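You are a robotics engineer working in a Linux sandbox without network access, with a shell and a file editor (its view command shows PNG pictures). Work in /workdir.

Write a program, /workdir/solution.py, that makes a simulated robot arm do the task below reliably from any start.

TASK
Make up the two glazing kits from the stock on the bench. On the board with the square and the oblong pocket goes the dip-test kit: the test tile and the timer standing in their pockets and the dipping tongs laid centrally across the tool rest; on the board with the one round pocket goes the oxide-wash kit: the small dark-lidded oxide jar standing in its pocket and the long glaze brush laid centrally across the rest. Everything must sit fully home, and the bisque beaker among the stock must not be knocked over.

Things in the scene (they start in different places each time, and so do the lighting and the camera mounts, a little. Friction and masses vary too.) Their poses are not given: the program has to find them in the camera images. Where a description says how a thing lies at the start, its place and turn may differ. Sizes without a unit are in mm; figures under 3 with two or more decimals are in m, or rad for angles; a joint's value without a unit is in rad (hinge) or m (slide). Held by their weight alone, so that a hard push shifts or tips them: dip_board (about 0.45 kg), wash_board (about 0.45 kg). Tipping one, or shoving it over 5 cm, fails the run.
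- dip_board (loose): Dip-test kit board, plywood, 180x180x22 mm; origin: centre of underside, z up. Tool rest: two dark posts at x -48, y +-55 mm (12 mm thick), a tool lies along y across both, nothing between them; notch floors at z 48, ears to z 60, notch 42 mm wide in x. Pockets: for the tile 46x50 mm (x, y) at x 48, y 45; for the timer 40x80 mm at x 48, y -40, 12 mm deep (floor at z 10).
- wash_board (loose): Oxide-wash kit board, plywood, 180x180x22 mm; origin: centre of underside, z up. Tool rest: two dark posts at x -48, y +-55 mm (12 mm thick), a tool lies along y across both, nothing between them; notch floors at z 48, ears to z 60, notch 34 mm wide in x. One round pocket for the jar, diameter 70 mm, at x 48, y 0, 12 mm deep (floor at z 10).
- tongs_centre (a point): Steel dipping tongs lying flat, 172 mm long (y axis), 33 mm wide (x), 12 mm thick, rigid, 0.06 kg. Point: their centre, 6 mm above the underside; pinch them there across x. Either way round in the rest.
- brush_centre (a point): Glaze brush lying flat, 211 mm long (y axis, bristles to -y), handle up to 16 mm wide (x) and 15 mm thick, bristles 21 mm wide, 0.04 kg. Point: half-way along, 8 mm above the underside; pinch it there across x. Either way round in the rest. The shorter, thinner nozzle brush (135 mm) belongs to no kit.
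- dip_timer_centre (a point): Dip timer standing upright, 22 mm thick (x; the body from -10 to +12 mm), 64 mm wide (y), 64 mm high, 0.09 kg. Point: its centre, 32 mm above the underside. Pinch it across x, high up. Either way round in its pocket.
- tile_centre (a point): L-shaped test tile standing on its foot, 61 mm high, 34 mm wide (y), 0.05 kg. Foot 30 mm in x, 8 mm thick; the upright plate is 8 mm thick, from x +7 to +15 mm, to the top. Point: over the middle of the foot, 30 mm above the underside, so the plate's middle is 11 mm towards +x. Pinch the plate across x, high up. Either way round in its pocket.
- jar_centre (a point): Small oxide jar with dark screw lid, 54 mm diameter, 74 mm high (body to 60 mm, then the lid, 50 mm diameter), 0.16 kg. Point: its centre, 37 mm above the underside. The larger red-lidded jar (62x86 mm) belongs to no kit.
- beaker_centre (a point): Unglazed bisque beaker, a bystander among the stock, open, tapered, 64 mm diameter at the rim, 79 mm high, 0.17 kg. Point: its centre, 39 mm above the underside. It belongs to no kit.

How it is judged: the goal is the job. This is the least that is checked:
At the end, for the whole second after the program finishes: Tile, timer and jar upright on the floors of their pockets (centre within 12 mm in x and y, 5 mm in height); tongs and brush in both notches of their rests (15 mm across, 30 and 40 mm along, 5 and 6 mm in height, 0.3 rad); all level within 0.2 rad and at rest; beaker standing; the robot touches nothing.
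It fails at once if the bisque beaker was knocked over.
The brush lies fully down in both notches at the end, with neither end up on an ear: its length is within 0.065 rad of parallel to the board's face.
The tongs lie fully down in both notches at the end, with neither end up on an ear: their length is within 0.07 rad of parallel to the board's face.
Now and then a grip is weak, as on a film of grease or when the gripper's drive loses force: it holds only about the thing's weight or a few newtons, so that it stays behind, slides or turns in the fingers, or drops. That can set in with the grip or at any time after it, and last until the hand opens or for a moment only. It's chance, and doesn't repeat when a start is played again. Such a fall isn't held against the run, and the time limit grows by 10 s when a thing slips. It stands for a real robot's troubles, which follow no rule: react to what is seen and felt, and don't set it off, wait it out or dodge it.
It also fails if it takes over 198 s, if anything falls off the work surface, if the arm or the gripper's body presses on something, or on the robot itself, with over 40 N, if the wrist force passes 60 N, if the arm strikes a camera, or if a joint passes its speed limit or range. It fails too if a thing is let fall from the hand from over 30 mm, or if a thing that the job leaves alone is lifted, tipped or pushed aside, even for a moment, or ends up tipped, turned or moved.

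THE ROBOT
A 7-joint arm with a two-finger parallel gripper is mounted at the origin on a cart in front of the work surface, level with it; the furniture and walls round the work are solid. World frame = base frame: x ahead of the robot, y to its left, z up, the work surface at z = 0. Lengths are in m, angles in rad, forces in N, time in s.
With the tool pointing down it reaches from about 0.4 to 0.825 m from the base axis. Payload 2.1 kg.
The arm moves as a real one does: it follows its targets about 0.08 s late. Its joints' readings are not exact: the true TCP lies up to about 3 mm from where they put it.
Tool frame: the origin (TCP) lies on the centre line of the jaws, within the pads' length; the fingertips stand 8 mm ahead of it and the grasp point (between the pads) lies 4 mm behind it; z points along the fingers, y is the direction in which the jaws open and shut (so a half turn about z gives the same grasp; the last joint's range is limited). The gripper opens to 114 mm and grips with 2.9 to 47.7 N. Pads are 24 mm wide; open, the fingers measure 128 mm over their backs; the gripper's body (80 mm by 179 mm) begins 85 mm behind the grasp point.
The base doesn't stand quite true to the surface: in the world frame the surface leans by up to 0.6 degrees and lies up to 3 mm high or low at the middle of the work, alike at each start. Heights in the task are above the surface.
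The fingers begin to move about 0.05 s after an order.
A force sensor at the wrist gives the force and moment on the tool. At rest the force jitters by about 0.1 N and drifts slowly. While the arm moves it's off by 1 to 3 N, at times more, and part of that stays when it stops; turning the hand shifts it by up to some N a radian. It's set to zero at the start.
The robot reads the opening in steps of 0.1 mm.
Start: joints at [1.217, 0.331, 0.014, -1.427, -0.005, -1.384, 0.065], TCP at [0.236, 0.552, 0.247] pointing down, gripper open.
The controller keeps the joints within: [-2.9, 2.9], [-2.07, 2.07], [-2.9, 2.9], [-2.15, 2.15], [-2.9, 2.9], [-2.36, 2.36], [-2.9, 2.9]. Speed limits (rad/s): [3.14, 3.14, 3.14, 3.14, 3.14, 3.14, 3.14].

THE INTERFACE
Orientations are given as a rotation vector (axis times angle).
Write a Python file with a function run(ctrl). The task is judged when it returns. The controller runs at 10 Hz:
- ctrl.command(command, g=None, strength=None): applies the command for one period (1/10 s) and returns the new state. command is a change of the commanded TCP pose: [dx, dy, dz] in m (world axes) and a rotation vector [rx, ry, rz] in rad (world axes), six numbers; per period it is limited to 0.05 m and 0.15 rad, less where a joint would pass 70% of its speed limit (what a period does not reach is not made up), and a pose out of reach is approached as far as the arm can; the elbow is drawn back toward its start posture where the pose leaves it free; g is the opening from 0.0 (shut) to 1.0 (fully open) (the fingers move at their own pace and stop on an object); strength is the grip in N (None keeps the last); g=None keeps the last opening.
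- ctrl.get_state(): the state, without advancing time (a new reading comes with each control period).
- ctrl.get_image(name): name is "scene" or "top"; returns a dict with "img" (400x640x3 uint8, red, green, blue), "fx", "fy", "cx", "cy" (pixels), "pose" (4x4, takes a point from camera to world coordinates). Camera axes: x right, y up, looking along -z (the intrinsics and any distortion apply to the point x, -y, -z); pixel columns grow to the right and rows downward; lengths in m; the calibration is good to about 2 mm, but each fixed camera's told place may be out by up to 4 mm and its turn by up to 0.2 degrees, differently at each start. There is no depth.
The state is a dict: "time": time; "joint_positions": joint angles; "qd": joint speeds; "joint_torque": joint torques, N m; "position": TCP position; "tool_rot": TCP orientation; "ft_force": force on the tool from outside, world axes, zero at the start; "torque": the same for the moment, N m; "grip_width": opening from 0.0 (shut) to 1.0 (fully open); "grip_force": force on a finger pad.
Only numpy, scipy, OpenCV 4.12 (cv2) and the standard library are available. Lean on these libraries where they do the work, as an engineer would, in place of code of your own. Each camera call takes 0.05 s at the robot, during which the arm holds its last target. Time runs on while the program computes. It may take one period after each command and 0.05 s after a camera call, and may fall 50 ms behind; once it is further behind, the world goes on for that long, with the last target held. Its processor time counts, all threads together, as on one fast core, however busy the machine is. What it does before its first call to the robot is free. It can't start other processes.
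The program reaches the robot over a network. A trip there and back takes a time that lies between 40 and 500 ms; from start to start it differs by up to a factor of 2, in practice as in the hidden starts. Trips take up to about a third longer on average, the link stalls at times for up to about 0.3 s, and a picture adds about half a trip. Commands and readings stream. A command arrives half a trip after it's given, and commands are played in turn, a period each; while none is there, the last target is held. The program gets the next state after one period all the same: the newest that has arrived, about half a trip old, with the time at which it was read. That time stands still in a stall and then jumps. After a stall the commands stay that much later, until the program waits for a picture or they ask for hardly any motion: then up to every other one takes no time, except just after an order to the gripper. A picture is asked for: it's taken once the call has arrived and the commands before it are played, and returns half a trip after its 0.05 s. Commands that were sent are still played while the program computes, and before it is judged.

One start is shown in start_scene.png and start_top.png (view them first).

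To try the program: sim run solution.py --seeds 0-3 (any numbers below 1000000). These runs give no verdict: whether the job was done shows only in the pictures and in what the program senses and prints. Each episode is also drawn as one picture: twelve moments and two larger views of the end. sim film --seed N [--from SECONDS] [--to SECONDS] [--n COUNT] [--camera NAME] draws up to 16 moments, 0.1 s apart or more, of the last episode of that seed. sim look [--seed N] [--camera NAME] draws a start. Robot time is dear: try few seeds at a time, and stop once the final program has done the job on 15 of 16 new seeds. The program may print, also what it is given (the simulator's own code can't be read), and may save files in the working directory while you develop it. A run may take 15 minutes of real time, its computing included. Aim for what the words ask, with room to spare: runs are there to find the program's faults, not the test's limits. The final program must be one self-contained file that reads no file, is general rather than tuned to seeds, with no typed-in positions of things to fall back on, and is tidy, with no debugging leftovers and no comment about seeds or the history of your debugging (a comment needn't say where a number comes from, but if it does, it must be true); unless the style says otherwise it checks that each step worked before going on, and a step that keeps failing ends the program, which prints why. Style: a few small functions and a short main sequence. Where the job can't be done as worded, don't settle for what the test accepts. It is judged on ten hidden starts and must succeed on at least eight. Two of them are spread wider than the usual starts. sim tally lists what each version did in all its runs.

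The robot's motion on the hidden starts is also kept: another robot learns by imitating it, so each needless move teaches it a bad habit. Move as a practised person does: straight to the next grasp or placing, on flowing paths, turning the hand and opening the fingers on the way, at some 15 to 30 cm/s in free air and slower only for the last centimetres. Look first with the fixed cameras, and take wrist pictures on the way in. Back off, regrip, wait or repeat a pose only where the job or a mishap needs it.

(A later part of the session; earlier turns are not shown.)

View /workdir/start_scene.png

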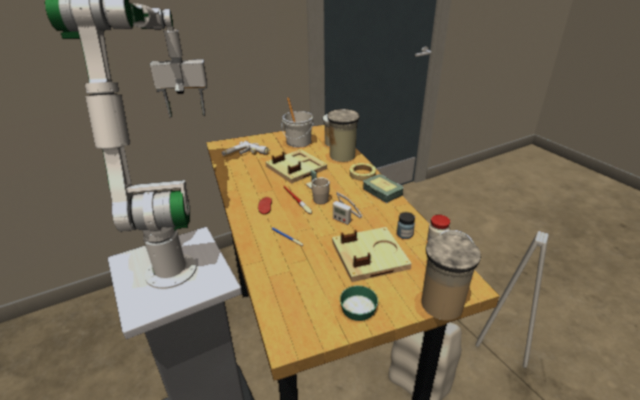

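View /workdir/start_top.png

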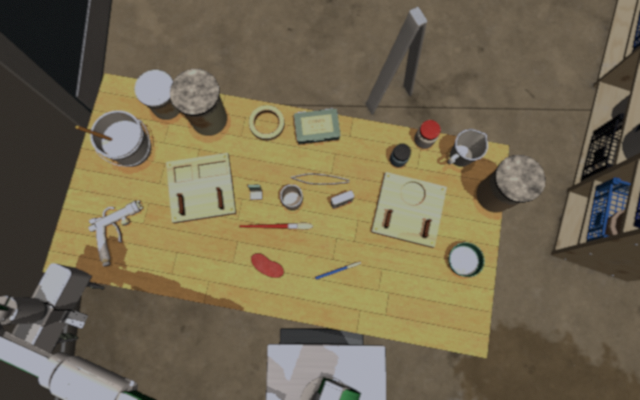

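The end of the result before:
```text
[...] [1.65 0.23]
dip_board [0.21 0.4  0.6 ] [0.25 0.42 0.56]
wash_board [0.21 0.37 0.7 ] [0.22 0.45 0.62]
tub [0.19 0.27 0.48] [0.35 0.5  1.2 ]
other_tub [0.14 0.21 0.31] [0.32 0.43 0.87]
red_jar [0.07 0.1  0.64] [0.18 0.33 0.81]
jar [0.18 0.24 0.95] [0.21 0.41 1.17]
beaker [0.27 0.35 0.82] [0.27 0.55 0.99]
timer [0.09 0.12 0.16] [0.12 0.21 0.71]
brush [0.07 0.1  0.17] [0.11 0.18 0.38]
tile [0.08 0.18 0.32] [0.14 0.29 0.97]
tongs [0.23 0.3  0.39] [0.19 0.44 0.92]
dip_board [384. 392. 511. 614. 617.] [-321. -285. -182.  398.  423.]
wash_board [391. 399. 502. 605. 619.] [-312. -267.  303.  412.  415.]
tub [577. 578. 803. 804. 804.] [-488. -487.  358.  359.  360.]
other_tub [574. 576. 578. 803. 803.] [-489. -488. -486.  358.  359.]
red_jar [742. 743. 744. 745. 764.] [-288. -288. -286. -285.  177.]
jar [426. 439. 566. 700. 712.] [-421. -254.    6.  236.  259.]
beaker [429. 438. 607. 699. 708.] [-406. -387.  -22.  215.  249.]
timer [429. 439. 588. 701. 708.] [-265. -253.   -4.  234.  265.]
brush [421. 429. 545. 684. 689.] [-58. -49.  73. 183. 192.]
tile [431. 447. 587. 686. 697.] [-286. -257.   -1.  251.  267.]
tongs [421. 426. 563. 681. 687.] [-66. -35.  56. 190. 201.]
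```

```bash
cd /workdir; export OMP_NUM_THREADS=1 OPENBLAS_NUM_THREADS=1
PYTHONPATH=dev python - <<'E'
from ed import edit
edit(('    def misfit(self, pose):','def fit(views'),'''    def errors(self, pose):
        """How far the drawing is from the picture, and how far from a drawing without the thing."""
        labels, palette = self.draw(pose)
        near, empty = self.telling(labels), np.where(self.before > 0, self.before, self.behind)
        drawn, *others = (image[near] + (1, 0, 0) for image in
                          (soften(palette.take(labels, axis=0)), self.seen, soften(palette.take(empty, axis=0))))
        light = ((others * drawn).sum(2) / (drawn ** 2).sum(1)).clip(0.55, 1.4)
        error = others - drawn * (1 + 0.7 * (light[..., None] - 1))
        return (error ** 2).sum((1, 2)) - EVEN * (error.sum(1) ** 2).sum(1) / (len(drawn) + 1)


def misfit(views, name, pose, world):
    """0 where the drawing is perfect, 1 where nothing is there. A view in which the thing is hidden hardly counts."""
    error, contrast = np.transpose([Patch(view, name, pose, world).errors(pose) for view in views]) + 0.01
    return np.average((error / contrast).clip(0, 1.2), weights=contrast / (contrast + 1))


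''','UPRIGHT, 4, {})','UPRIGHT, 6, {})','0.12 if name in BOARDS else 0.04','0.04',
'found, kept, apart = [], [], 0.04','found, kept = [], []','> apart for','> 0.04 for',
'''    poses = [fit(views[:1], BOARDS[0], pose, {}, rounds=3) for''','''    poses = [fit(views[:1], BOARDS[0], pose, {}, rounds=2) for''',
'''    poses = sorted(poses, key=lambda pose: misfit(views, BOARDS[0], pose, {}))[:2]
''','''    best, *rest = sorted(poses, key=lambda pose: misfit(views, BOARDS[0], pose, {}))
    poses = [best] + [pose for pose in rest if np.linalg.norm((pose - best)[:2, 3]) > 0.17][:1]
''',
'min(near.shape) // 2, -9','12, -9')
E
python dev/t3.py | grep -v '|'
```

```text
59 wash_board [0.5  0.82] [ 0.81 -0.61]
20 tub [0.56 1.2 ] [0.8  0.36]
23 dip_board [0.63 0.89] [ 0.82 -0.6 ]
111 beaker [0.56 0.74] [ 0.78 -0.24]
[1.74 0.24]
dip_board [0.13 0.27 0.63] [0.11 0.22 0.89]
wash_board [0.14 0.26 0.5 ] [0.1  0.27 0.82]
tub [0.08 0.1  0.56] [0.13 0.33 1.2 ]
other_tub [0.04 0.07 0.19] [0.17 0.24 1.08]
red_jar [0.02 0.04 0.15] [0.07 0.19 1.05]
jar [0.06 0.08 0.13] [0.08 0.15 0.62]
beaker [0.17 0.23 0.56] [0.09 0.36 1.  ]
timer [0.08 0.11 0.18] [0.09 0.15 0.53]
brush [0.05 0.07 0.15] [0.07 0.11 0.2 ]
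tile [0.05 0.09 0.12] [0.09 0.17 0.69]
tongs [0.16 0.22 0.28] [0.11 0.2  1.2 ]
dip_board [384. 393. 512. 615. 823.] [-595. -289. -182.  398.  423.]
wash_board [391. 399. 506. 609. 808.] [-609. -303.  278.  411.  415.]
tub [577. 578. 803. 804. 804.] [-488. -486.  358.  359.  360.]
other_tub [575. 576. 578. 803. 804.] [-489. -488. -486.  358.  361.]
red_jar [742. 743. 744. 745. 746.] [-288. -288. -286. -285. -282.]
jar [426. 440. 562. 691. 712.] [-290. -254.   18.  236.  259.]
beaker [429. 438. 612. 702. 785.] [-406. -343.  -22.  221.  249.]
timer [429. 439. 587. 700. 708.] [-265. -251.   -4.  232.  265.]
brush [421. 429. 545. 685. 689.] [-58. -48.  78. 182. 192.]
tile [431. 447. 584. 686. 697.] [-286. -256.   -1.  251.  267.]
tongs [421. 425. 563. 683. 687.] [-66. -40.  55. 189. 201.]
```

```bash
cd /workdir; export OMP_NUM_THREADS=1 OPENBLAS_NUM_THREADS=1
cat > dev/t4.py <<'E'
import sys;sys.path.insert(0,'dev')
from t3 import *
for s in(59,23,111,30,65,74,20,100):
    c=C(D[s]);V=[View(c,'top'),View(c,'scene')];W=survey(V)
    n='dip_board' if s in(59,23) else 'beaker';K={} if n!='beaker' else {k:W[k] for k in list(W)[:6]}
    print(s)
    for p in candidates(V[0],n,UPRIGHT,12,K):
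        p=fit(V[:1],n,p,K,rounds=2);print('  ',p[:2,3].round(2),np.round([misfit([v],n,p,K) for v in V]+[misfit(V,n,p,K)],2),end='')
    print()
E
python dev/t4.py
```

```text
59
   [ 0.39 -0.23] [0.43 0.23 0.33]   [0.52 0.4 ] [1.04 0.38 0.71]   [ 0.82 -0.63] [0.52 0.77 0.64]   [0.34 0.35] [1.2 1.2 1.2]   [0.35 0.3 ] [1.2 1.2 1.2]   [ 0.79 -0.6 ] [0.55 0.91 0.73]   [ 0.26 -0.48] [1.02 1.2  1.11]   [ 0.89 -0.15] [0.64 1.2  0.92]   [ 0.84 -0.15] [1.2 1.2 1.2]   [ 0.22 -0.5 ] [1.19 1.2  1.19]   [ 0.77 -0.16] [1.2 1.2 1.2]   [ 0.3  -0.51] [0.92 1.2  1.06]
23
   [ 0.53 -0.24] [0.28 0.31 0.3 ]   [ 0.32 -0.23] [1.18 1.2  1.19]   [ 0.83 -0.59] [0.61 0.87 0.74]   [ 0.32 -0.18] [1.18 1.2  1.19]   [ 0.86 -0.16] [1.2 1.2 1.2]   [ 0.35 -0.16] [1.18 1.2  1.19]   [ 0.78 -0.59] [0.71 1.   0.86]   [ 0.27 -0.51] [0.98 1.2  1.09]   [0.46 0.35] [0.58 0.13 0.36]   [0.88 0.22] [0.81 1.2  1.  ]   [ 0.3  -0.14] [1.2 1.2 1.2]   [ 0.83 -0.13] [1.2 1.2 1.2]
111
   [ 0.61 -0.11] [0.29 1.04 0.66]   [0.58 0.08] [0.47 1.2  0.83]   [ 0.68 -0.38] [0.79 1.   0.79]   [0.68 0.56] [0.7  1.05 0.87]   [0.8  0.07] [0.77 1.2  0.98]   [0.68 0.61] [1.07 1.2  1.13]   [ 0.78 -0.24] [0.57 0.8  0.69]   [ 0.79 -0.18] [0.71 0.64 0.67]   [ 0.81 -0.14] [0.96 0.57 0.77]   [0.88 0.29] [0.49 0.79 0.64]   [ 0.81 -0.  ] [0.71 0.84 0.77]   [ 0.81 -0.07] [0.61 1.02 0.81]
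30
   [ 0.69 -0.18] [0.08 0.66 0.37]   [ 0.69 -0.41] [0.43 1.   0.43]   [ 0.64 -0.09] [0.59 1.2  0.89]   [ 0.78 -0.24] [0.56 0.71 0.63]   [ 0.8  -0.18] [0.66 0.67 0.67]   [0.8  0.07] [0.88 1.2  1.04]   [ 0.8  -0.13] [0.69 0.71 0.7 ]   [0.87 0.23] [0.64 1.1  0.87]   [ 0.73 -0.53] [0.7  0.92 0.81]   [ 0.76 -0.35] [0.82 1.2  1.01]   [0.85 0.12] [0.65 1.2  0.92]   [ 0.81 -0.07] [0.62 1.2  0.91]
65
   [0.51 0.14] [0.3  0.53 0.41]   [ 0.69 -0.41] [0.43 1.   0.44]   [0.65 0.2 ] [0.72 1.   0.86]   [0.8  0.07] [0.91 1.2  1.06]   [0.88 0.29] [0.61 0.99 0.79]   [ 0.72 -0.52] [0.7  0.85 0.78]   [ 0.79 -0.17] [0.68 0.67 0.67]   [0.87 0.25] [0.62 0.87 0.75]   [ 0.76 -0.35] [0.77 0.88 0.83]   [ 0.81 -0.13] [0.65 0.58 0.61]   [ 0.78 -0.24] [0.48 0.73 0.6 ]   [0.46 0.06] [0.92 1.2  1.06]
74
   [ 0.67 -0.01] [0.21 1.04 0.62]   [0.5  0.04] [0.7  1.2  0.95]   [ 0.69 -0.41] [0.48 1.   0.48]   [ 0.72 -0.52] [0.69 0.74 0.72]   [ 0.79 -0.18] [0.66 0.69 0.67]   [0.8  0.07] [0.9  1.2  1.05]   [ 0.78 -0.24] [0.39 0.74 0.57]   [ 0.8  -0.14] [0.7  0.62 0.66]   [0.87 0.23] [0.65 1.05 0.85]   [0.87 0.29] [0.63 1.2  0.91]   [0.85 0.11] [0.68 1.15 0.92]   [ 0.81 -0.07] [0.63 1.2  0.92]
20
   [ 0.65 -0.11] [0.17 1.2  0.68]   [ 0.69 -0.39] [0.38 1.   0.39]   [ 0.7  -0.42] [0.45 1.   0.46]   [0.67 0.01] [0.7  1.2  0.95]   [0.8  0.07] [0.89 1.2  1.04]   [0.88 0.29] [0.6 1.2 0.9]   [ 0.73 -0.52] [0.67 1.   0.83]   [ 0.8  -0.14] [0.74 0.56 0.65]   [ 0.75 -0.4 ] [0.8  1.12 0.96]   [ 0.54 -0.07] [0.88 1.2  1.04]   [0.87 0.25] [0.62 1.11 0.87]   [ 0.76 -0.35] [0.7  1.2  0.94]
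100
   [0.57 0.11] [0.12 0.56 0.34]   [ 0.69 -0.4 ] [0.45 1.   0.45]   [0.44 0.15] [0.66 0.83 0.75]   [0.8  0.07] [0.77 1.2  0.99]   [ 0.72 -0.44] [0.84 1.06 0.95]   [ 0.48 -0.49] [0.49 1.09 0.79]   [ 0.72 -0.53] [0.61 0.89 0.75]   [0.88 0.3 ] [0.49 1.08 0.78]   [ 0.78 -0.24] [0.52 0.56 0.54]   [ 0.8  -0.17] [0.59 0.62 0.61]   [0.87 0.25] [0.59 1.17 0.88]   [ 0.79 -0.  ] [0.84 1.11 0.97]
```

```bash
cd /workdir; export OMP_NUM_THREADS=1 OPENBLAS_NUM_THREADS=1
PYTHONPATH=dev python - <<'E'
from ed import edit
edit(('def bench_mask','def likeness'),'''def bench_outline(image):
    wood = np.uint8(np.all(np.abs(image) < (0.22, 0.15, 0.09), axis=2))
    return cv2.convexHull(cv2.findNonZero(cv2.morphologyEx(wood, cv2.MORPH_OPEN, np.ones((5, 5)))))


''',
('def candidates(','def locate_tubs'),'''def trial_poses(name, stance):
    """Enough poses to cover a thing's looks from above, as it turns and as it is seen more from the side."""
    shape, lying = SHAPES[name], frame(turn=stance)
    step = 0.0105 / min(np.linalg.norm(apply(lying, shape.points)[:, :2], axis=1).max(), 0.085)
    if name in BOARDS:
        trials = product((-0.25, 0.35), np.arange(-1.6, 1.6, step))
    elif shape.round_about == 2 and not any(stance):
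        trials = product(np.linspace(-0.36, 0.36, 5), [0.0])
    else:
        trials = product([0.0], np.arange(-np.pi, np.pi, step))
    return [resting(name, frame((AREA[:, 0].mean(), y, 0), yaw * UP) @ lying) for y, yaw in trials]


def candidates(view, name, stances, count, known):
    """For each stance, the `count` poses on the bench that best match what the known things leave unexplained."""
    corner, area = view.window(grid(*AREA.T, [0]), 0)
    bench, area, size = bench_outline(area), unshadowed(area), [fft.next_fast_len(n, True) for n in area.shape[:2]]
    for other, pose in known.items():
        outline = cv2.convexHull(np.int32(view.project(apply(pose, SHAPES[other].points)) - corner + 0.5))
        cv2.fillConvexPoly(area, outline, (0, 0, 0))
    spectrum = fft.rfft2(np.dstack([area, (area ** 2).sum(2)]).transpose(2, 0, 1), size)
    for stance in stances:
        found, kept = [], []
        for pose in trial_poses(name, stance):
            patch = Patch(view, name, pose, {}, margin=3)
            labels, palette = patch.draw(pose)
            near = np.float32(patch.telling(labels))
            match = likeness(spectrum, size, unshadowed(soften(palette.take(labels, axis=0))), near)
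            match = match[:area.shape[0] - near.shape[0], :area.shape[1] - near.shape[1]].copy()
            for _ in range(count):
                _, score, _, at = cv2.minMaxLoc(match)
                cv2.circle(match, at, 12, -9, -1)
                pixel = view.project(pose[:3, 3]) - patch.corner + at
                if cv2.pointPolygonTest(bench, tuple(pixel), True) > -5:
                    found.append((score, view.point_at(corner + pixel, pose[2, 3]), pose))
        for _, place, pose in sorted(found, key=lambda item: -item[0]):
            if len(kept) < count and all(np.linalg.norm(place - other[:3, 3]) > 0.04 for other in kept):
                kept.append(resting(name, frame(place - pose[:3, 3]) @ pose))
        yield from kept


def locate(top, name, world):
    """Find a thing that stands on the bench the right way up."""
    guesses = [fit([top], name, pose, world, rounds=2) for pose in candidates(top, name, UPRIGHT, 4, world)]
    if guesses:
        pose = fit([top], name, min(guesses, key=lambda guess: misfit([top], name, guess, world)), world)
        if misfit([top], name, pose, world) < POOR_FIT:
            return pose
    raise Failure(f"cannot see the {name}")


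''','locate(views, name, world)','locate(views[0], name, world)','> 0.85 for name','> POOR_FIT for name')
edit('M[n][0]>.5','M[n][0]>.35',"min(D[s]['top']['cc'],D[s]['scene']['cc'])>.32","True",f='dev/t3.py')
E
python dev/t3.py | grep -v '|'
cat > dev/wrap.py <<'E'

import pickle, time, traceback
_run, _transfer, _review = run, transfer, review
LOG = dict(cmd=[], img=[], ev=[])
class _Ctrl:
    def __init__(s, c): s.c = c
    def get_state(s): return s.c.get_state()
    def command(s, a, g=None, strength=None):
        st = s.c.command(a, g, strength); LOG['cmd'].append((np.array(a), g, st)); return st
    def get_image(s, n):
        d = s.c.get_image(n); LOG['img'].append((n, len(LOG['cmd']), d)); return d
def _t(): return LOG['cmd'][-1][2]['time']
def transfer(arm, plan, world, *a):
    print(f"[{_t():.1f}] {plan.name} cost {plan.cost:.1f} w{plan.width*1e3:.0f} pick {plan.pick.round(3)} place {plan.place.round(3)}")
    LOG['ev'].append(('transfer', len(LOG['cmd']), tuple(plan), dict(world)))
    return _transfer(arm, plan, world, *a)
def review(views, world, handled):
    LOG['ev'].append(('review', len(LOG['img']), list(handled), dict(world), [v.pose for v in views]))
    try: return _review(views, world, handled)
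    finally:
      for n in handled:
        off = np.linalg.inv(home(n, world)) @ world[n]
        print(f"   [{_t():.1f}] {n} home={is_home(n, world)} off {(off[:3,3]*1e3).round(1)} rot {Rotation.from_matrix(off[:3,:3]).as_rotvec().round(2)} fit {misfit(views,n,world[n],world):.2f}")
def run(ctrl):
    np.set_printoptions(suppress=True)
    name = '%06d' % (time.time_ns() // 1000 % 10**6); print('log', name)
    try: _run(_Ctrl(ctrl))
    finally: pickle.dump(LOG, open(f'/workdir/logs/{name}.pkl', 'wb'))
E
mkdir -p logs; cat > dev/go.sh <<'E'
cd /workdir; cat solution.py dev/wrap.py $2 > dev/try.py; sim run dev/try.py --seeds $1 | tee -a dev/runs.txt
E
sh dev/go.sh 0-1
```

```text
20 tub [0.56 1.2 ] [0.8  0.36]
23 dip_board [0.63 0.89] [ 0.82 -0.6 ]
111 beaker [0.56 0.74] [ 0.78 -0.24]
59 wash_board [0.5  0.82] [ 0.81 -0.61]
[1.67 0.23]
dip_board [0.13 0.27 0.63] [0.11 0.22 0.89]
wash_board [0.14 0.26 0.5 ] [0.1  0.27 0.82]
tub [0.08 0.1  0.56] [0.13 0.33 1.2 ]
other_tub [0.04 0.07 0.19] [0.17 0.24 1.08]
red_jar [0.02 0.04 0.15] [0.07 0.19 1.05]
jar [0.06 0.08 0.13] [0.08 0.15 0.62]
beaker [0.17 0.23 0.56] [0.09 0.36 1.  ]
timer [0.08 0.11 0.18] [0.09 0.15 0.53]
brush [0.05 0.07 0.15] [0.07 0.11 0.2 ]
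tile [0.05 0.09 0.12] [0.09 0.17 0.69]
tongs [0.16 0.22 0.28] [0.11 0.2  1.2 ]
dip_board [384. 393. 512. 615. 823.] [-595. -289. -182.  398.  423.]
wash_board [391. 399. 506. 609. 808.] [-609. -303.  278.  411.  415.]
tub [577. 578. 803. 804. 804.] [-488. -486.  358.  359.  360.]
other_tub [575. 576. 578. 803. 804.] [-489. -488. -486.  358.  361.]
red_jar [742. 743. 744. 745. 746.] [-288. -288. -286. -285. -282.]
jar [426. 440. 562. 691. 712.] [-290. -254.   18.  236.  259.]
beaker [429. 438. 612. 702. 785.] [-406. -343.  -22.  221.  249.]
timer [429. 439. 587. 700. 708.] [-265. -251.   -4.  232.  265.]
brush [421. 429. 545. 685. 689.] [-58. -48.  78. 182. 192.]
tile [431. 447. 584. 686. 697.] [-286. -256.   -1.  251.  267.]
tongs [421. 425. 563. 683. 687.] [-66. -40.  55. 189. 201.]
seed 0: ran (35.98 s, 2.32 s of it while the program computed)
  peaks (forces smoothed over 0.04 s; joint_speed as a share of its limit): {'wrist_N': 3.88, 'joint_speed': 0.26}
  printed:
    log 775113
    [2.4] timer cost 0.6 w22 pick [ 0.504  0.127  0.048 -0.395  0.   ] place [ 0.485  0.304  0.058 -0.24   0.   ]
    [7.8] brush cost 0.4 w15 pick [ 0.571 -0.018  0.016 -0.026  0.   ] place [ 0.525 -0.255  0.062  0.114  0.   ]
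    [13.6] jar cost 0.3 w54 pick [ 0.668 -0.07   0.053  0.     0.   ] place [ 0.62  -0.244  0.063  0.114  0.   ]
    [18.5] tile cost 0.4 w8 pick [ 0.514 -0.049  0.047  0.149  0.   ] place [ 0.517  0.383  0.057 -0.24   0.   ]
    [24.8] tongs cost 0.5 w33 pick [ 0.445 -0.007  0.014 -0.193  0.   ] place [ 0.403  0.365  0.063 -0.24   0.   ]
       [33.2] timer home=True off [ 5.2 -1.4  0.9] rot [-0.04  0.05  3.13] fit 0.14
       [33.2] brush home=True off [ 2.7 -0.1 -0.4] rot [-0.01 -0.    0.  ] fit 0.05
       [33.2] jar home=True off [ 3.8 -0.7 -2.7] rot [-0.04 -0.04 -0.  ] fit 0.06
       [33.2] tile home=True off [5.5 1.4 1.5] rot [ 0.01 -0.02 -0.03] fit 0.10
       [33.2] tongs home=True off [5.3 0.4 1.2] rot [-0.24  0.02  3.12] fit 0.49
    both kits are made up
seed 1: ran (33.57 s, 2.23 s of it while the program computed)
  peaks (forces smoothed over 0.04 s; joint_speed as a share of its limit): {'wrist_N': 3.28, 'joint_speed': 0.27}
  printed:
    log 731845
    [2.4] brush cost 0.6 w15 pick [0.502 0.176 0.016 0.023 0.   ] place [ 0.433  0.403  0.062 -0.049  0.   ]
    [8.0] tile cost 0.5 w8 pick [ 0.629  0.093  0.047 -0.119  0.   ] place [ 0.557 -0.147  0.057  0.222  0.   ]
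    [13.3] timer cost 0.2 w22 pick [ 0.677 -0.203  0.048  0.46   0.   ] place [ 0.564 -0.232  0.058  0.222  0.   ]
    [17.4] jar cost 0.3 w54 pick [0.483 0.005 0.053 0.262 0.   ] place [0.529 0.399 0.063 0.213 0.   ]
    [23.1] tongs cost 0.6 w33 pick [ 0.662 -0.006  0.015 -0.185  0.   ] place [ 0.462 -0.214  0.064  0.222  0.   ]
       [31.2] brush home=True off [ 1.3 -0.9 -0.3] rot [-0.02 -0.    0.  ] fit 0.18
       [31.2] tile home=True off [ 2.8  0.9 -1.3] rot [ 0.03 -0.    0.05] fit 0.08
       [31.2] timer home=True off [ 1.   0.  -2.3] rot [-0.    0.08 -3.14] fit 0.12
       [31.2] jar home=True off [ 1.3 -2.7  3.4] rot [ 0.07 -0.02  0.  ] fit 0.16
       [31.2] tongs home=True off [ 1.6 -1.3  0.4] rot [-0.02  0.01 -3.14] fit 0.29
    both kits are made up
seed 0 drawn, picture: /workdir/pics/film_8_0.png
seed 1 drawn, picture: /workdir/pics/film_8_1.png
2 run
Traceback (most recent call last):
  File "<stdin>", line 2, in <module>
  File "/workdir/dev/ed.py", line 7, in edit
    assert s.count(a)==1,(s.count(a),a);s=s.replace(a,b)
           ^^^^^^^^^^^^^
AssertionError: (3, 'locate(views, name, world)')
```

```bash
cd /workdir; export OMP_NUM_THREADS=1 OPENBLAS_NUM_THREADS=1
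PYTHONPATH=dev python - <<'E'
from ed import edit
edit(('def bench_mask','def likeness'),'''def bench_outline(image):
    wood = np.uint8(np.all(np.abs(image) < (0.22, 0.15, 0.09), axis=2))
    return cv2.convexHull(cv2.findNonZero(cv2.morphologyEx(wood, cv2.MORPH_OPEN, np.ones((5, 5)))))


''',
('def candidates(','def locate_tubs'),'''def trial_poses(name, stance):
    """Enough poses to cover a thing's looks from above, as it turns and as it is seen more from the side."""
    shape, lying = SHAPES[name], frame(turn=stance)
    step = 0.0105 / min(np.linalg.norm(apply(lying, shape.points)[:, :2], axis=1).max(), 0.085)
    if name in BOARDS:
        trials = product((-0.25, 0.35), np.arange(-1.6, 1.6, step))
    elif shape.round_about == 2 and not any(stance):
        trials = product(np.linspace(-0.36, 0.36, 5), [0.0])
    else:
        trials = product([0.0], np.arange(-np.pi, np.pi, step))
    return [resting(name, frame((AREA[:, 0].mean(), y, 0), yaw * UP) @ lying) for y, yaw in trials]


def candidates(view, name, stances, count, known):
    """For each stance, the `count` poses on the bench that best match what the known things leave unexplained."""
    corner, area = view.window(grid(*AREA.T, [0]), 0)
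    bench, area, size = bench_outline(area), unshadowed(area), [fft.next_fast_len(n, True) for n in area.shape[:2]]
    for other, pose in known.items():
        outline = cv2.convexHull(np.int32(view.project(apply(pose, SHAPES[other].points)) - corner + 0.5))
        cv2.fillConvexPoly(area, outline, (0, 0, 0))
    spectrum = fft.rfft2(np.dstack([area, (area ** 2).sum(2)]).transpose(2, 0, 1), size)
    for stance in stances:
        found, kept = [], []
        for pose in trial_poses(name, stance):
            patch = Patch(view, name, pose, {}, margin=3)
            labels, palette = patch.draw(pose)
            near = np.float32(patch.telling(labels))
            match = likeness(spectrum, size, unshadowed(soften(palette.take(labels, axis=0))), near)
            match = match[:area.shape[0] - near.shape[0], :area.shape[1] - near.shape[1]].copy()
            for _ in range(count):
                _, score, _, at = cv2.minMaxLoc(match)
                cv2.circle(match, at, 12, -9, -1)
                pixel = view.project(pose[:3, 3]) - patch.corner + at
                if cv2.pointPolygonTest(bench, tuple(pixel), True) > -5:
                    found.append((score, view.point_at(corner + pixel, pose[2, 3]), pose))
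        for _, place, pose in sorted(found, key=lambda item: -item[0]):
            if len(kept) < count and all(np.linalg.norm(place - other[:3, 3]) > 0.04 for other in kept):
                kept.append(resting(name, frame(place - pose[:3, 3]) @ pose))
        yield from kept


def locate(top, name, world):
    """Find a thing that stands on the bench the right way up."""
    guesses = [fit([top], name, pose, world, rounds=2) for pose in candidates(top, name, UPRIGHT, 4, world)]
    if guesses:
        pose = fit([top], name, min(guesses, key=lambda guess: misfit([top], name, guess, world)), world)
        if misfit([top], name, pose, world) < POOR_FIT:
            return pose
    raise Failure(f"cannot see the {name}")


''','= locate(views, name, world)','= locate(views[0], name, world)','> 0.85 for name','> POOR_FIT for name')
edit('M[n][0]>.5','M[n][0]>.35',"min(D[s]['top']['cc'],D[s]['scene']['cc'])>.32","True",f='dev/t3.py')
E
python dev/t3.py | grep -v '|'
cat > dev/tr.py <<'E'
import pickle,sys,numpy as np
np.set_printoptions(precision=1,suppress=True,linewidth=170)
L=pickle.load(open(f'logs/{sys.argv[1]}.pkl','rb'));p=L['cmd'][0][2]['position'].copy()
for a,g,s in L['cmd']:
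    p+=a[:3]
    if float(sys.argv[2])<=s['time']<=float(sys.argv[3]):print(f"{s['time']:.2f}",p*1e3,s['position']*1e3,g and round(g*114),round(s['grip_width']*114,1),round(s['grip_force'],1),s['ft_force'],s['torque']*100)
E
python dev/tr.py 775113 0 2.6;python dev/tr.py 775113 4.4 5.9;python dev/tr.py 775113 6.9 8.6; python dev/tr.py 775113 26.5 28.2
```

View /workdir/pics/film_8_0.png

```text
20 tub [0.56 1.2 ] [0.8  0.36]
22 dip_board [0.39 0.2 ] [ 0.39 -0.22]
22 wash_board [0.44 0.25] [0.41 0.42]
76 cannot see both boards
51 wash_board [0.43 0.27] [0.6  0.24]
86 cannot see both boards
9 dip_board [0.36 0.29] [ 0.51 -0.22]
59 dip_board [0.35 0.21] [ 0.39 -0.23]
[1.47 0.23]
dip_board [0.13 0.27 0.39] [0.11 0.23 1.2 ]
wash_board [0.14 0.26 0.44] [0.1  0.27 1.2 ]
tub [0.08 0.11 0.56] [0.13 0.38 1.2 ]
other_tub [0.04 0.07 0.2 ] [0.17 0.3  1.12]
red_jar [0.02 0.04 0.15] [0.07 0.21 1.2 ]
jar [0.06 0.08 0.12] [0.08 0.19 1.2 ]
beaker [0.17 0.23 0.29] [0.09 0.38 1.2 ]
timer [0.08 0.11 0.16] [0.09 0.16 1.2 ]
brush [0.05 0.07 0.15] [0.08 0.12 1.2 ]
tile [0.05 0.09 0.12] [0.09 0.17 1.2 ]
tongs [0.17 0.24 0.32] [0.11 0.21 1.2 ]
dip_board [384. 393. 512. 613. 617.] [-321. -284. -182.  398.  423.]
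wash_board [391. 399. 506. 604. 619.] [-312. -280.  303.  411.  416.]
tub [577. 578. 803. 804. 809.] [-488. -487.  358.  360.  363.]
other_tub [567. 575. 578. 803. 803.] [-492. -488. -485.  358.  359.]
red_jar [737. 742. 744. 745. 747.] [-295. -288. -286. -285. -282.]
jar [426. 440. 562. 691. 712.] [-290. -253.   25.  241.  259.]
beaker [429. 438. 609. 702. 710.] [-286. -249.  -18.  221.  249.]
timer [428. 440. 589. 698. 708.] [-264. -249.  -10.  231.  267.]
brush [421. 429. 549. 685. 689.] [-58. -48.  78. 190. 205.]
tile [432. 448. 587. 686. 697.] [-286. -256.    5.  250.  267.]
tongs [421. 425. 561. 683. 687.] [-65. -39.  55. 188. 200.]
2.44 [233.7 552.3 242. ] [233.7 552.3 242. ] None 114.0 0.0 [-0.   0.1 -0.4] [-1.8  1.6  0.2]
2.54 [236.3 548.3 240.8] [233.7 552.3 242. ] 114 114.0 0.0 [-0.1 -0.  -0.4] [-0.5 -2.4  0.7]
4.44 [488.3 151.3 113.9] [455.9 206.1 138.9] 50 50.0 0.0 [ 0.  -0.  -0.3] [-0.2 -0.7 -0.3]
4.54 [497.2 137.3 103. ] [468.2 183.3 130.6] 50 50.0 0.0 [ 0.4  1.2 -0.9] [ 0.6  0.9 -0.2]
4.63 [502.4 129.1  89.1] [479.1 162.8 123.3] 50 50.0 0.0 [ 0.3  0.3 -0.5] [0.2 2.  0.6]
4.74 [503.8 126.8  73.3] [492.9 141.6 113.6] 50 50.0 0.0 [ 1.  -1.1  0. ] [-5.1 -8.  -0. ]
4.84 [503.8 126.8  60.2] [501.1 129.2 102.9] 50 50.0 0.0 [-0.2 -0.8  0.2] [-6.9 -0.5 -0.8]
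4.94 [503.8 126.8  52. ] [507.3 124.6  88.9] 50 50.0 0.0 [0.5 0.1 0.6] [-1.8  1.5  0.8]
5.04 [503.8 126.8  48.5] [507.7 123.8  74. ] 50 50.0 0.0 [-0.1 -0.4 -0.4] [-0.2  0.  -0.6]
5.14 [503.8 126.8  48. ] [506.8 124.7  62.3] 50 50.0 0.0 [-1.2 -0.4 -1.6] [-0.2  3.3 -1. ]
5.24 [503.8 126.8  48. ] [506.2 125.6  55.5] 0.0 50.0 0.0 [ 0.  -0.3 -0.1] [ 1.1  2.7 -1.2]
5.34 [503.8 126.8  48. ] [506.2 126.1  53.1] 0.0 50.0 0.0 [-0.2  0.2 -0.4] [0.7 0.8 0.3]
5.44 [503.8 126.8  48. ] [506.4 126.4  52.5] 0.0 46.3 0.0 [-0.2  0.1 -0. ] [-1.3  2.   1.9]
5.54 [503.8 126.8  48. ] [506.1 126.6  51.8] 0.0 34.3 0.0 [-0.1  0.  -0.1] [0.5 1.3 0.4]
5.64 [503.8 126.8  48. ] [504.2 126.7  51.3] 0.0 22.0 16.0 [-1.3  0.2  3.8] [ 1.3  5.3 -0.1]
5.74 [503.8 126.8  51.3] [504.8 126.7  51.3] 0.0 22.0 16.0 [-0.2  0.1  1.1] [ 0.3 11.2 -0.2]
5.84 [503.8 126.8  59.3] [505.2 126.4  51.4] 0.0 22.0 16.0 [-0.2  0.4 -0.4] [1.6 7.8 0.9]
6.93 [485.5 303.6  79.1] [491.2 275.6 105.8] 0.0 22.0 16.0 [-0.8  0.8 -0.2] [ 4.8  3.8 -0.2]
7.04 [485.5 303.8  69.9] [489.4 293.2  98.7] 0.0 22.0 16.0 [-0.7  0.2 -0.6] [6.7 4.8 0.8]
7.14 [485.5 303.8  64.3] [488.3 301.6  89.5] 0.0 22.0 16.0 [-1.1  1.1 -0.5] [ 6.9  8.  -0.2]
7.24 [485.5 303.8  61.1] [490.4 305.1  81.2] 0.0 22.0 16.0 [ 0.5  1.4 -1.9] [11.  -7.7 -0.4]
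7.34 [485.5 303.8  59.1] [489.3 303.7  73.1] 0.0 22.0 16.0 [ 0.1 -0.4 -1.4] [-2.9  3.5 -0.7]
7.44 [485.5 303.8  58.1] [487.9 302.7  68.1] 0.0 22.0 16.0 [-0.7  0.3 -1.6] [-1.5  1.6  0.1]
7.54 [485.5 303.8  58. ] [487.6 302.7  65.2] 0.0 22.0 16.0 [-0.2  0.6 -1.3] [-0.6  0.7  0.2]
7.64 [485.5 303.8  58. ] [487.8 303.3  63.5] 36 22.0 16.0 [-0.3  0.4 -1.4] [ 0.9  0.6 -0.9]
7.74 [485.5 303.8  58. ] [487.9 303.2  62.8] 36 22.0 16.0 [-0.3  0.5 -1.3] [ 1.1  1.6 -0.8]
7.84 [485.5 303.8  58. ] [488.2 303.1  62.8] 36 25.7 0.0 [-0.1  0.5  0.1] [ 1.5  2.  -0.9]
7.94 [485.5 303.8  61.3] [488.4 303.1  62.8] 36 34.4 0.0 [-0.2  0.5 -0. ] [1.8 2.4 0.3]
8.04 [485.5 303.8  69.3] [488.4 303.1  62.7] 36 35.8 0.0 [-0.2  0.4 -0.2] [ 0.7  0.3 -0.1]
8.14 [485.5 303.8  82.1] [488.4 303.1  62.7] 36 36.0 0.0 [-0.3  0.4 -0.1] [0.7 0.7 0.2]
8.24 [485.9 302.1  98.2] [486.2 301.8  65.2] 36 36.0 0.0 [-0.6  0.1 -0.5] [-1.1  4.   0.3]
8.34 [488.1 293.7 110.4] [485.  301.   75.5] 43 36.0 0.0 [-0.8 -0.6  0.3] [-1.5  2.6 -0.8]
8.44 [492.2 278.4 117.9] [487.8 302.6  91.1] 43 36.0 0.0 [-1.2 -0.3 -0.3] [ 0.5  3.  -1.6]
8.54 [498.1 256.2 120.5] [489.4 299.8 106.7] 43 39.6 0.0 [-0.6  0.8 -0.3] [3.5 2.3 0.1]
26.54 [458.9  69.4 119.3] [475.5 137.9 126.1] 61 61.0 0.0 [-0.2  0.7 -0.8] [-0.9  3.5  0.3]
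26.64 [453.9  42.8 119.3] [470.5 111.3 126.1] 61 61.0 0.0 [-1.   1.4  0.1] [ 0.2  3.5 -0.4]
26.74 [449.7  19.9 116.9] [465.5  84.7 126.1] 61 61.0 0.0 [-1.3 -0.3 -0.2] [0.5 2.6 0. ]
26.84 [446.7   4.  109.6] [460.4  58.1 126.2] 61 61.0 0.0 [-2.9  0.2 -0.2] [ 0.2  3.3 -0.5]
26.92 [445.1  -4.7  97.6] [456.6  38.4 125.8] 61 61.0 0.0 [-0.7  0.9 -0.3] [-1.7  4.7 -1.1]
26.92 [444.7  -6.7  80.9] [456.6  38.4 125.8] 61 61.0 0.0 [-0.7  0.9 -0.3] [-1.7  4.7 -1.1]
27.14 [444.7  -6.7  62.9] [448.7  -3.6 118. ] 61 61.0 0.0 [-0.7 -1.6 -0.2] [-13.5   2.9  -0. ]
27.24 [444.7  -6.7  45.2] [449.4   2.8 116.8] 61 61.0 0.0 [-0.6  1.5 -0.5] [11.3  4.5  1.3]
27.34 [444.7  -6.7  30.6] [451.4   2.4 111.1] 61 61.0 0.0 [-0.5  1.   0.3] [-1.3  2.1  0.6]
27.43 [444.7  -6.7  20.7] [449.   -4.1  97.9] 61 61.0 0.0 [-0.8 -0.3  0.5] [ 0.3  3.9 -0.6]
27.54 [444.7  -6.7  15.5] [447.2  -6.7  78.9] 61 61.0 0.0 [-0.   0.9 -0.2] [5.7 4.2 0.4]
27.64 [444.7  -6.7  14.3] [447.4  -6.2  61. ] 61 61.0 0.0 [-1.1  0.6  0.6] [0.5 1.9 0.1]
27.74 [444.7  -6.7  14.3] [447.1  -6.4  44.4] 0.0 61.0 0.0 [-1.   0.1  0.1] [ 0.4  2.9 -0.9]
27.84 [444.7  -6.7  14.3] [446.8  -6.4  31.6] 0.0 61.0 0.0 [-1.1  0.5  0.3] [ 2.   3.2 -1.6]
27.94 [444.7  -6.7  14.3] [446.7  -6.7  23.4] 0.0 61.0 0.0 [-1.1 -0.2 -0.1] [3.5 4.8 0.2]
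28.04 [444.7  -6.7  14.3] [446.9  -7.   19.8] 0.0 61.0 0.0 [-0.6  0.2  0.3] [0.6 4.9 0.5]
28.14 [444.7  -6.7  14.3] [447.3  -7.2  19.1] 0.0 57.2 0.0 [-0.5  0.4 -0.1] [ 2.7  4.5 -0.3]
```

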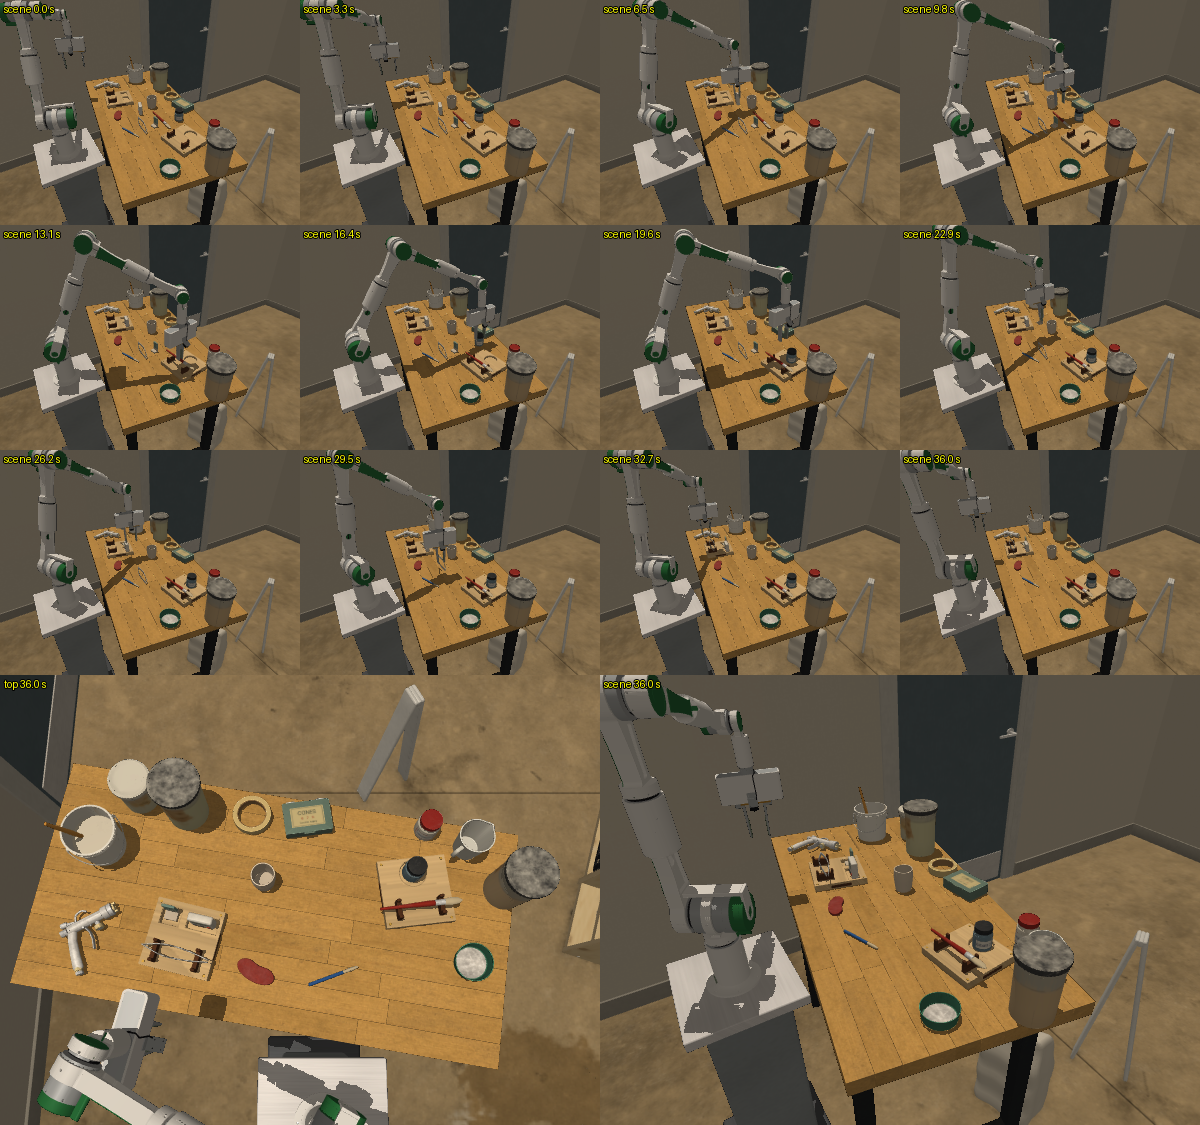

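```bash
cd /workdir; PYTHONPATH=dev python - <<'E'
from ed import edit
edit(('        self.state = ctrl.command(np.zeros(6))','    @property'),'''        self.state = ctrl.get_state()
        self.hand = hand_poses(frame(START, self.state["tool_rot"])[None])[0] * (1, 1, 1, 1, 0)
        self.target = hand_frames(self.hand)[0]

''','TRIES = 5\n','START = (0.236, 0.552, 0.247)  # the commanded TCP at the start; the reading sags a little below it\nTRIES = 5\n',
'(0.012, 0.006))','(0.013, 0.007))','(0.011, 0.011, 0.0045)','(0.011, 0.011, 0.007)')
edit("def _t(): return LOG['cmd'][-1][2]['time']","def _t(): return LOG['cmd'][-1][2]['time'] if LOG['cmd'] else 0",f='dev/wrap.py')
edit("p=L['cmd'][0][2]['position'].copy()","p=np.array([.236,.552,.247])",f='dev/tr.py')
E
sh dev/go.sh 30,45,76,100
```

```text
seed 30: ran (37.98 s, 2.17 s of it while the program computed)
  peaks (forces smoothed over 0.04 s; joint_speed as a share of its limit): {'wrist_N': 4.91, 'joint_speed': 0.5}
  printed:
    log 941969
    [0.0] jar cost 0.7 w54 pick [ 0.522 -0.017  0.053 -0.524  0.   ] place [ 0.543 -0.243  0.062 -0.721  0.   ]
    [8.4] tongs cost 0.5 w33 pick [ 0.455  0.016  0.014 -0.007  0.   ] place [0.562 0.326 0.064 0.04  0.   ]
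    [14.4] brush cost 0.4 w15 pick [0.621 0.094 0.016 0.298 0.   ] place [ 0.449 -0.224  0.061 -0.197  0.   ]
    [20.3] timer cost 1.1 w64 pick [ 0.542  0.089  0.048 -1.738  0.   ] place [ 0.66   0.29   0.059 -1.531  0.   ]
    [25.9] tile cost 1.2 w34 pick [ 0.66  -0.093  0.047 -1.616  0.   ] place [ 0.667  0.376  0.058 -1.531  0.   ]
       [35.4] jar home=True off [-0.6  2.9 -0.8] rot [ 0.09 -0.03 -0.  ] fit 0.16
       [35.4] tongs home=True off [-2.2 -2.8 -0.4] rot [-0.02  0.01 -3.14] fit 0.32
       [35.4] brush home=True off [ 1.1 -0.8 -0.5] rot [-0.03  0.    0.01] fit 0.05
       [35.4] timer home=True off [-1.4 -2.6 -1.8] rot [0.03 0.01 0.02] fit 0.26
       [35.4] tile home=True off [-1.9 -4.2 -0.7] rot [-0.04 -0.   -0.07] fit 0.19
    both kits are made up
seed 45: ran (49.5 s, 4.18 s of it while the program computed)
  peaks (forces smoothed over 0.04 s; joint_speed as a share of its limit): {'wrist_N': 13.31, 'joint_speed': 0.43}
  printed:
    log 943731
    [0.0] tongs cost 0.8 w33 pick [0.562 0.118 0.015 0.411 0.   ] place [0.553 0.344 0.064 0.157 0.   ]
    [8.7] jar cost 0.5 w54 pick [ 0.628 -0.037  0.053  0.262  0.   ] place [ 0.468 -0.212  0.062  0.313  0.   ]
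    [14.3] brush cost 0.4 w15 pick [0.688 0.011 0.016 0.188 0.   ] place [ 0.372 -0.217  0.061  0.051  0.   ]
    [20.8] timer cost 1.1 w64 pick [ 0.492 -0.054  0.048 -1.813  0.   ] place [ 0.655  0.319  0.059 -1.414  0.   ]
    [27.7] tile cost 1.5 w34 pick [ 0.574 -0.26   0.046 -1.932  0.   ] place [ 0.652  0.405  0.058 -1.414  0.   ]
       [38.4] tongs home=True off [-0.1  0.4  0.3] rot [ 0.01 -0.06  0.01] fit 0.44
       [38.4] jar home=True off [-0.6 -0.  -1.3] rot [-0.03 -0.    0.  ] fit 0.06
       [38.4] brush home=True off [ 3.2 -0.2 -0. ] rot [-0.03 -0.   -0.01] fit 0.05
       [38.4] timer home=True off [-2.7 -3.2 -0.3] rot [-0.12  0.07 -0.07] fit 0.15
       [38.4] tile home=False off [-6.5 -4.1  9.9] rot [-0.1   0.03 -0.07] fit 0.46
    [38.4] tile cost 1.8 w34 pick [ 0.646  0.4    0.067 -1.481 -0.031] place [ 0.652  0.405  0.058 -1.414 -0.   ]
       [47.2] tongs home=True off [-0.1  0.3  0.2] rot [ 0.01 -0.06  0.01] fit 0.45
       [47.2] jar home=True off [-0.8 -0.2 -1.2] rot [-0.04  0.    0.  ] fit 0.06
       [47.2] brush home=True off [ 3.1 -0.2  0.2] rot [-0.03 -0.   -0.01] fit 0.05
       [47.2] timer home=True off [-3.2 -3.4  0.1] rot [-0.12  0.07 -0.07] fit 0.15
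       [47.2] tile home=True off [-0.6 -5.9  6.6] rot [-0.12  0.07 -0.07] fit 0.46
    both kits are made up
seed 76: ran (39.08 s, 3.88 s of it while the program computed)
  peaks (forces smoothed over 0.04 s; joint_speed as a share of its limit): {'wrist_N': 5.39, 'joint_speed': 0.29}
  printed:
    log 942259
    [0.0] tile cost 0.6 w8 pick [0.545 0.173 0.047 0.016 0.   ] place [0.543 0.453 0.058 0.113 0.   ]
    [8.2] jar cost 0.5 w54 pick [0.641 0.13  0.053 0.    0.   ] place [ 0.476 -0.205  0.062  0.229  0.   ]
    [14.6] timer cost 0.4 w22 pick [0.548 0.01  0.048 0.445 0.   ] place [0.541 0.367 0.059 0.113 0.   ]
    [20.3] brush cost 0.4 w15 pick [ 0.477  0.07   0.016 -0.046  0.   ] place [ 0.383 -0.227  0.061  0.229  0.   ]
    [26.5] tongs cost 0.5 w33 pick [0.619 0.011 0.015 0.27  0.   ] place [0.442 0.396 0.064 0.113 0.   ]
       [34.8] tile home=True off [-2.  -1.5  3. ] rot [ 0.02  0.01 -0.02] fit 0.18
       [34.8] jar home=True off [-0.   0.2 -0.2] rot [-0.  0. -0.] fit 0.12
       [34.8] timer home=True off [-1.8 -0.6 -1.5] rot [0.08 0.   3.13] fit 0.22
       [34.8] brush home=True off [ 2.6 -0.7 -0.4] rot [-0.01 -0.    0.01] fit 0.08
       [34.8] tongs home=True off [-0.6 -1.1  1.3] rot [ 0.17  0.02 -3.13] fit 1.11
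    stopped: cannot see the tongs
seed 100: ran (29.42 s, 1.95 s of it while the program computed)
  peaks (forces smoothed over 0.04 s; joint_speed as a share of its limit): {'wrist_N': 13.27, 'joint_speed': 0.46}
  printed:
    log 942489
    [0.0] brush cost 0.8 w15 pick [0.683 0.111 0.016 0.012 0.   ] place [ 0.52  -0.141  0.062  0.201  0.   ]
    [9.2] jar cost 0.2 w54 pick [ 0.553 -0.293  0.052  0.262  0.   ] place [ 0.614 -0.121  0.063  0.463  0.   ]
    [13.8] timer cost 0.5 w22 pick [0.496 0.057 0.048 0.835 0.   ] place [ 0.608  0.261  0.059 -0.226  0.   ]
    [19.5] tile cost 0.9 w8 pick [ 0.46   0.152  0.047 -2.81   0.   ] place [ 0.615  0.347  0.058 -0.226  0.   ]
    stopped: no safe way to take the tongs as it lies
seed 30 drawn, picture: /workdir/pics/film_12_30.png
seed 45 drawn, picture: /workdir/pics/film_12_45.png
seed 76 drawn, picture: /workdir/pics/film_12_76.png
seed 100 drawn, picture: /workdir/pics/film_12_100.png
4 run
```

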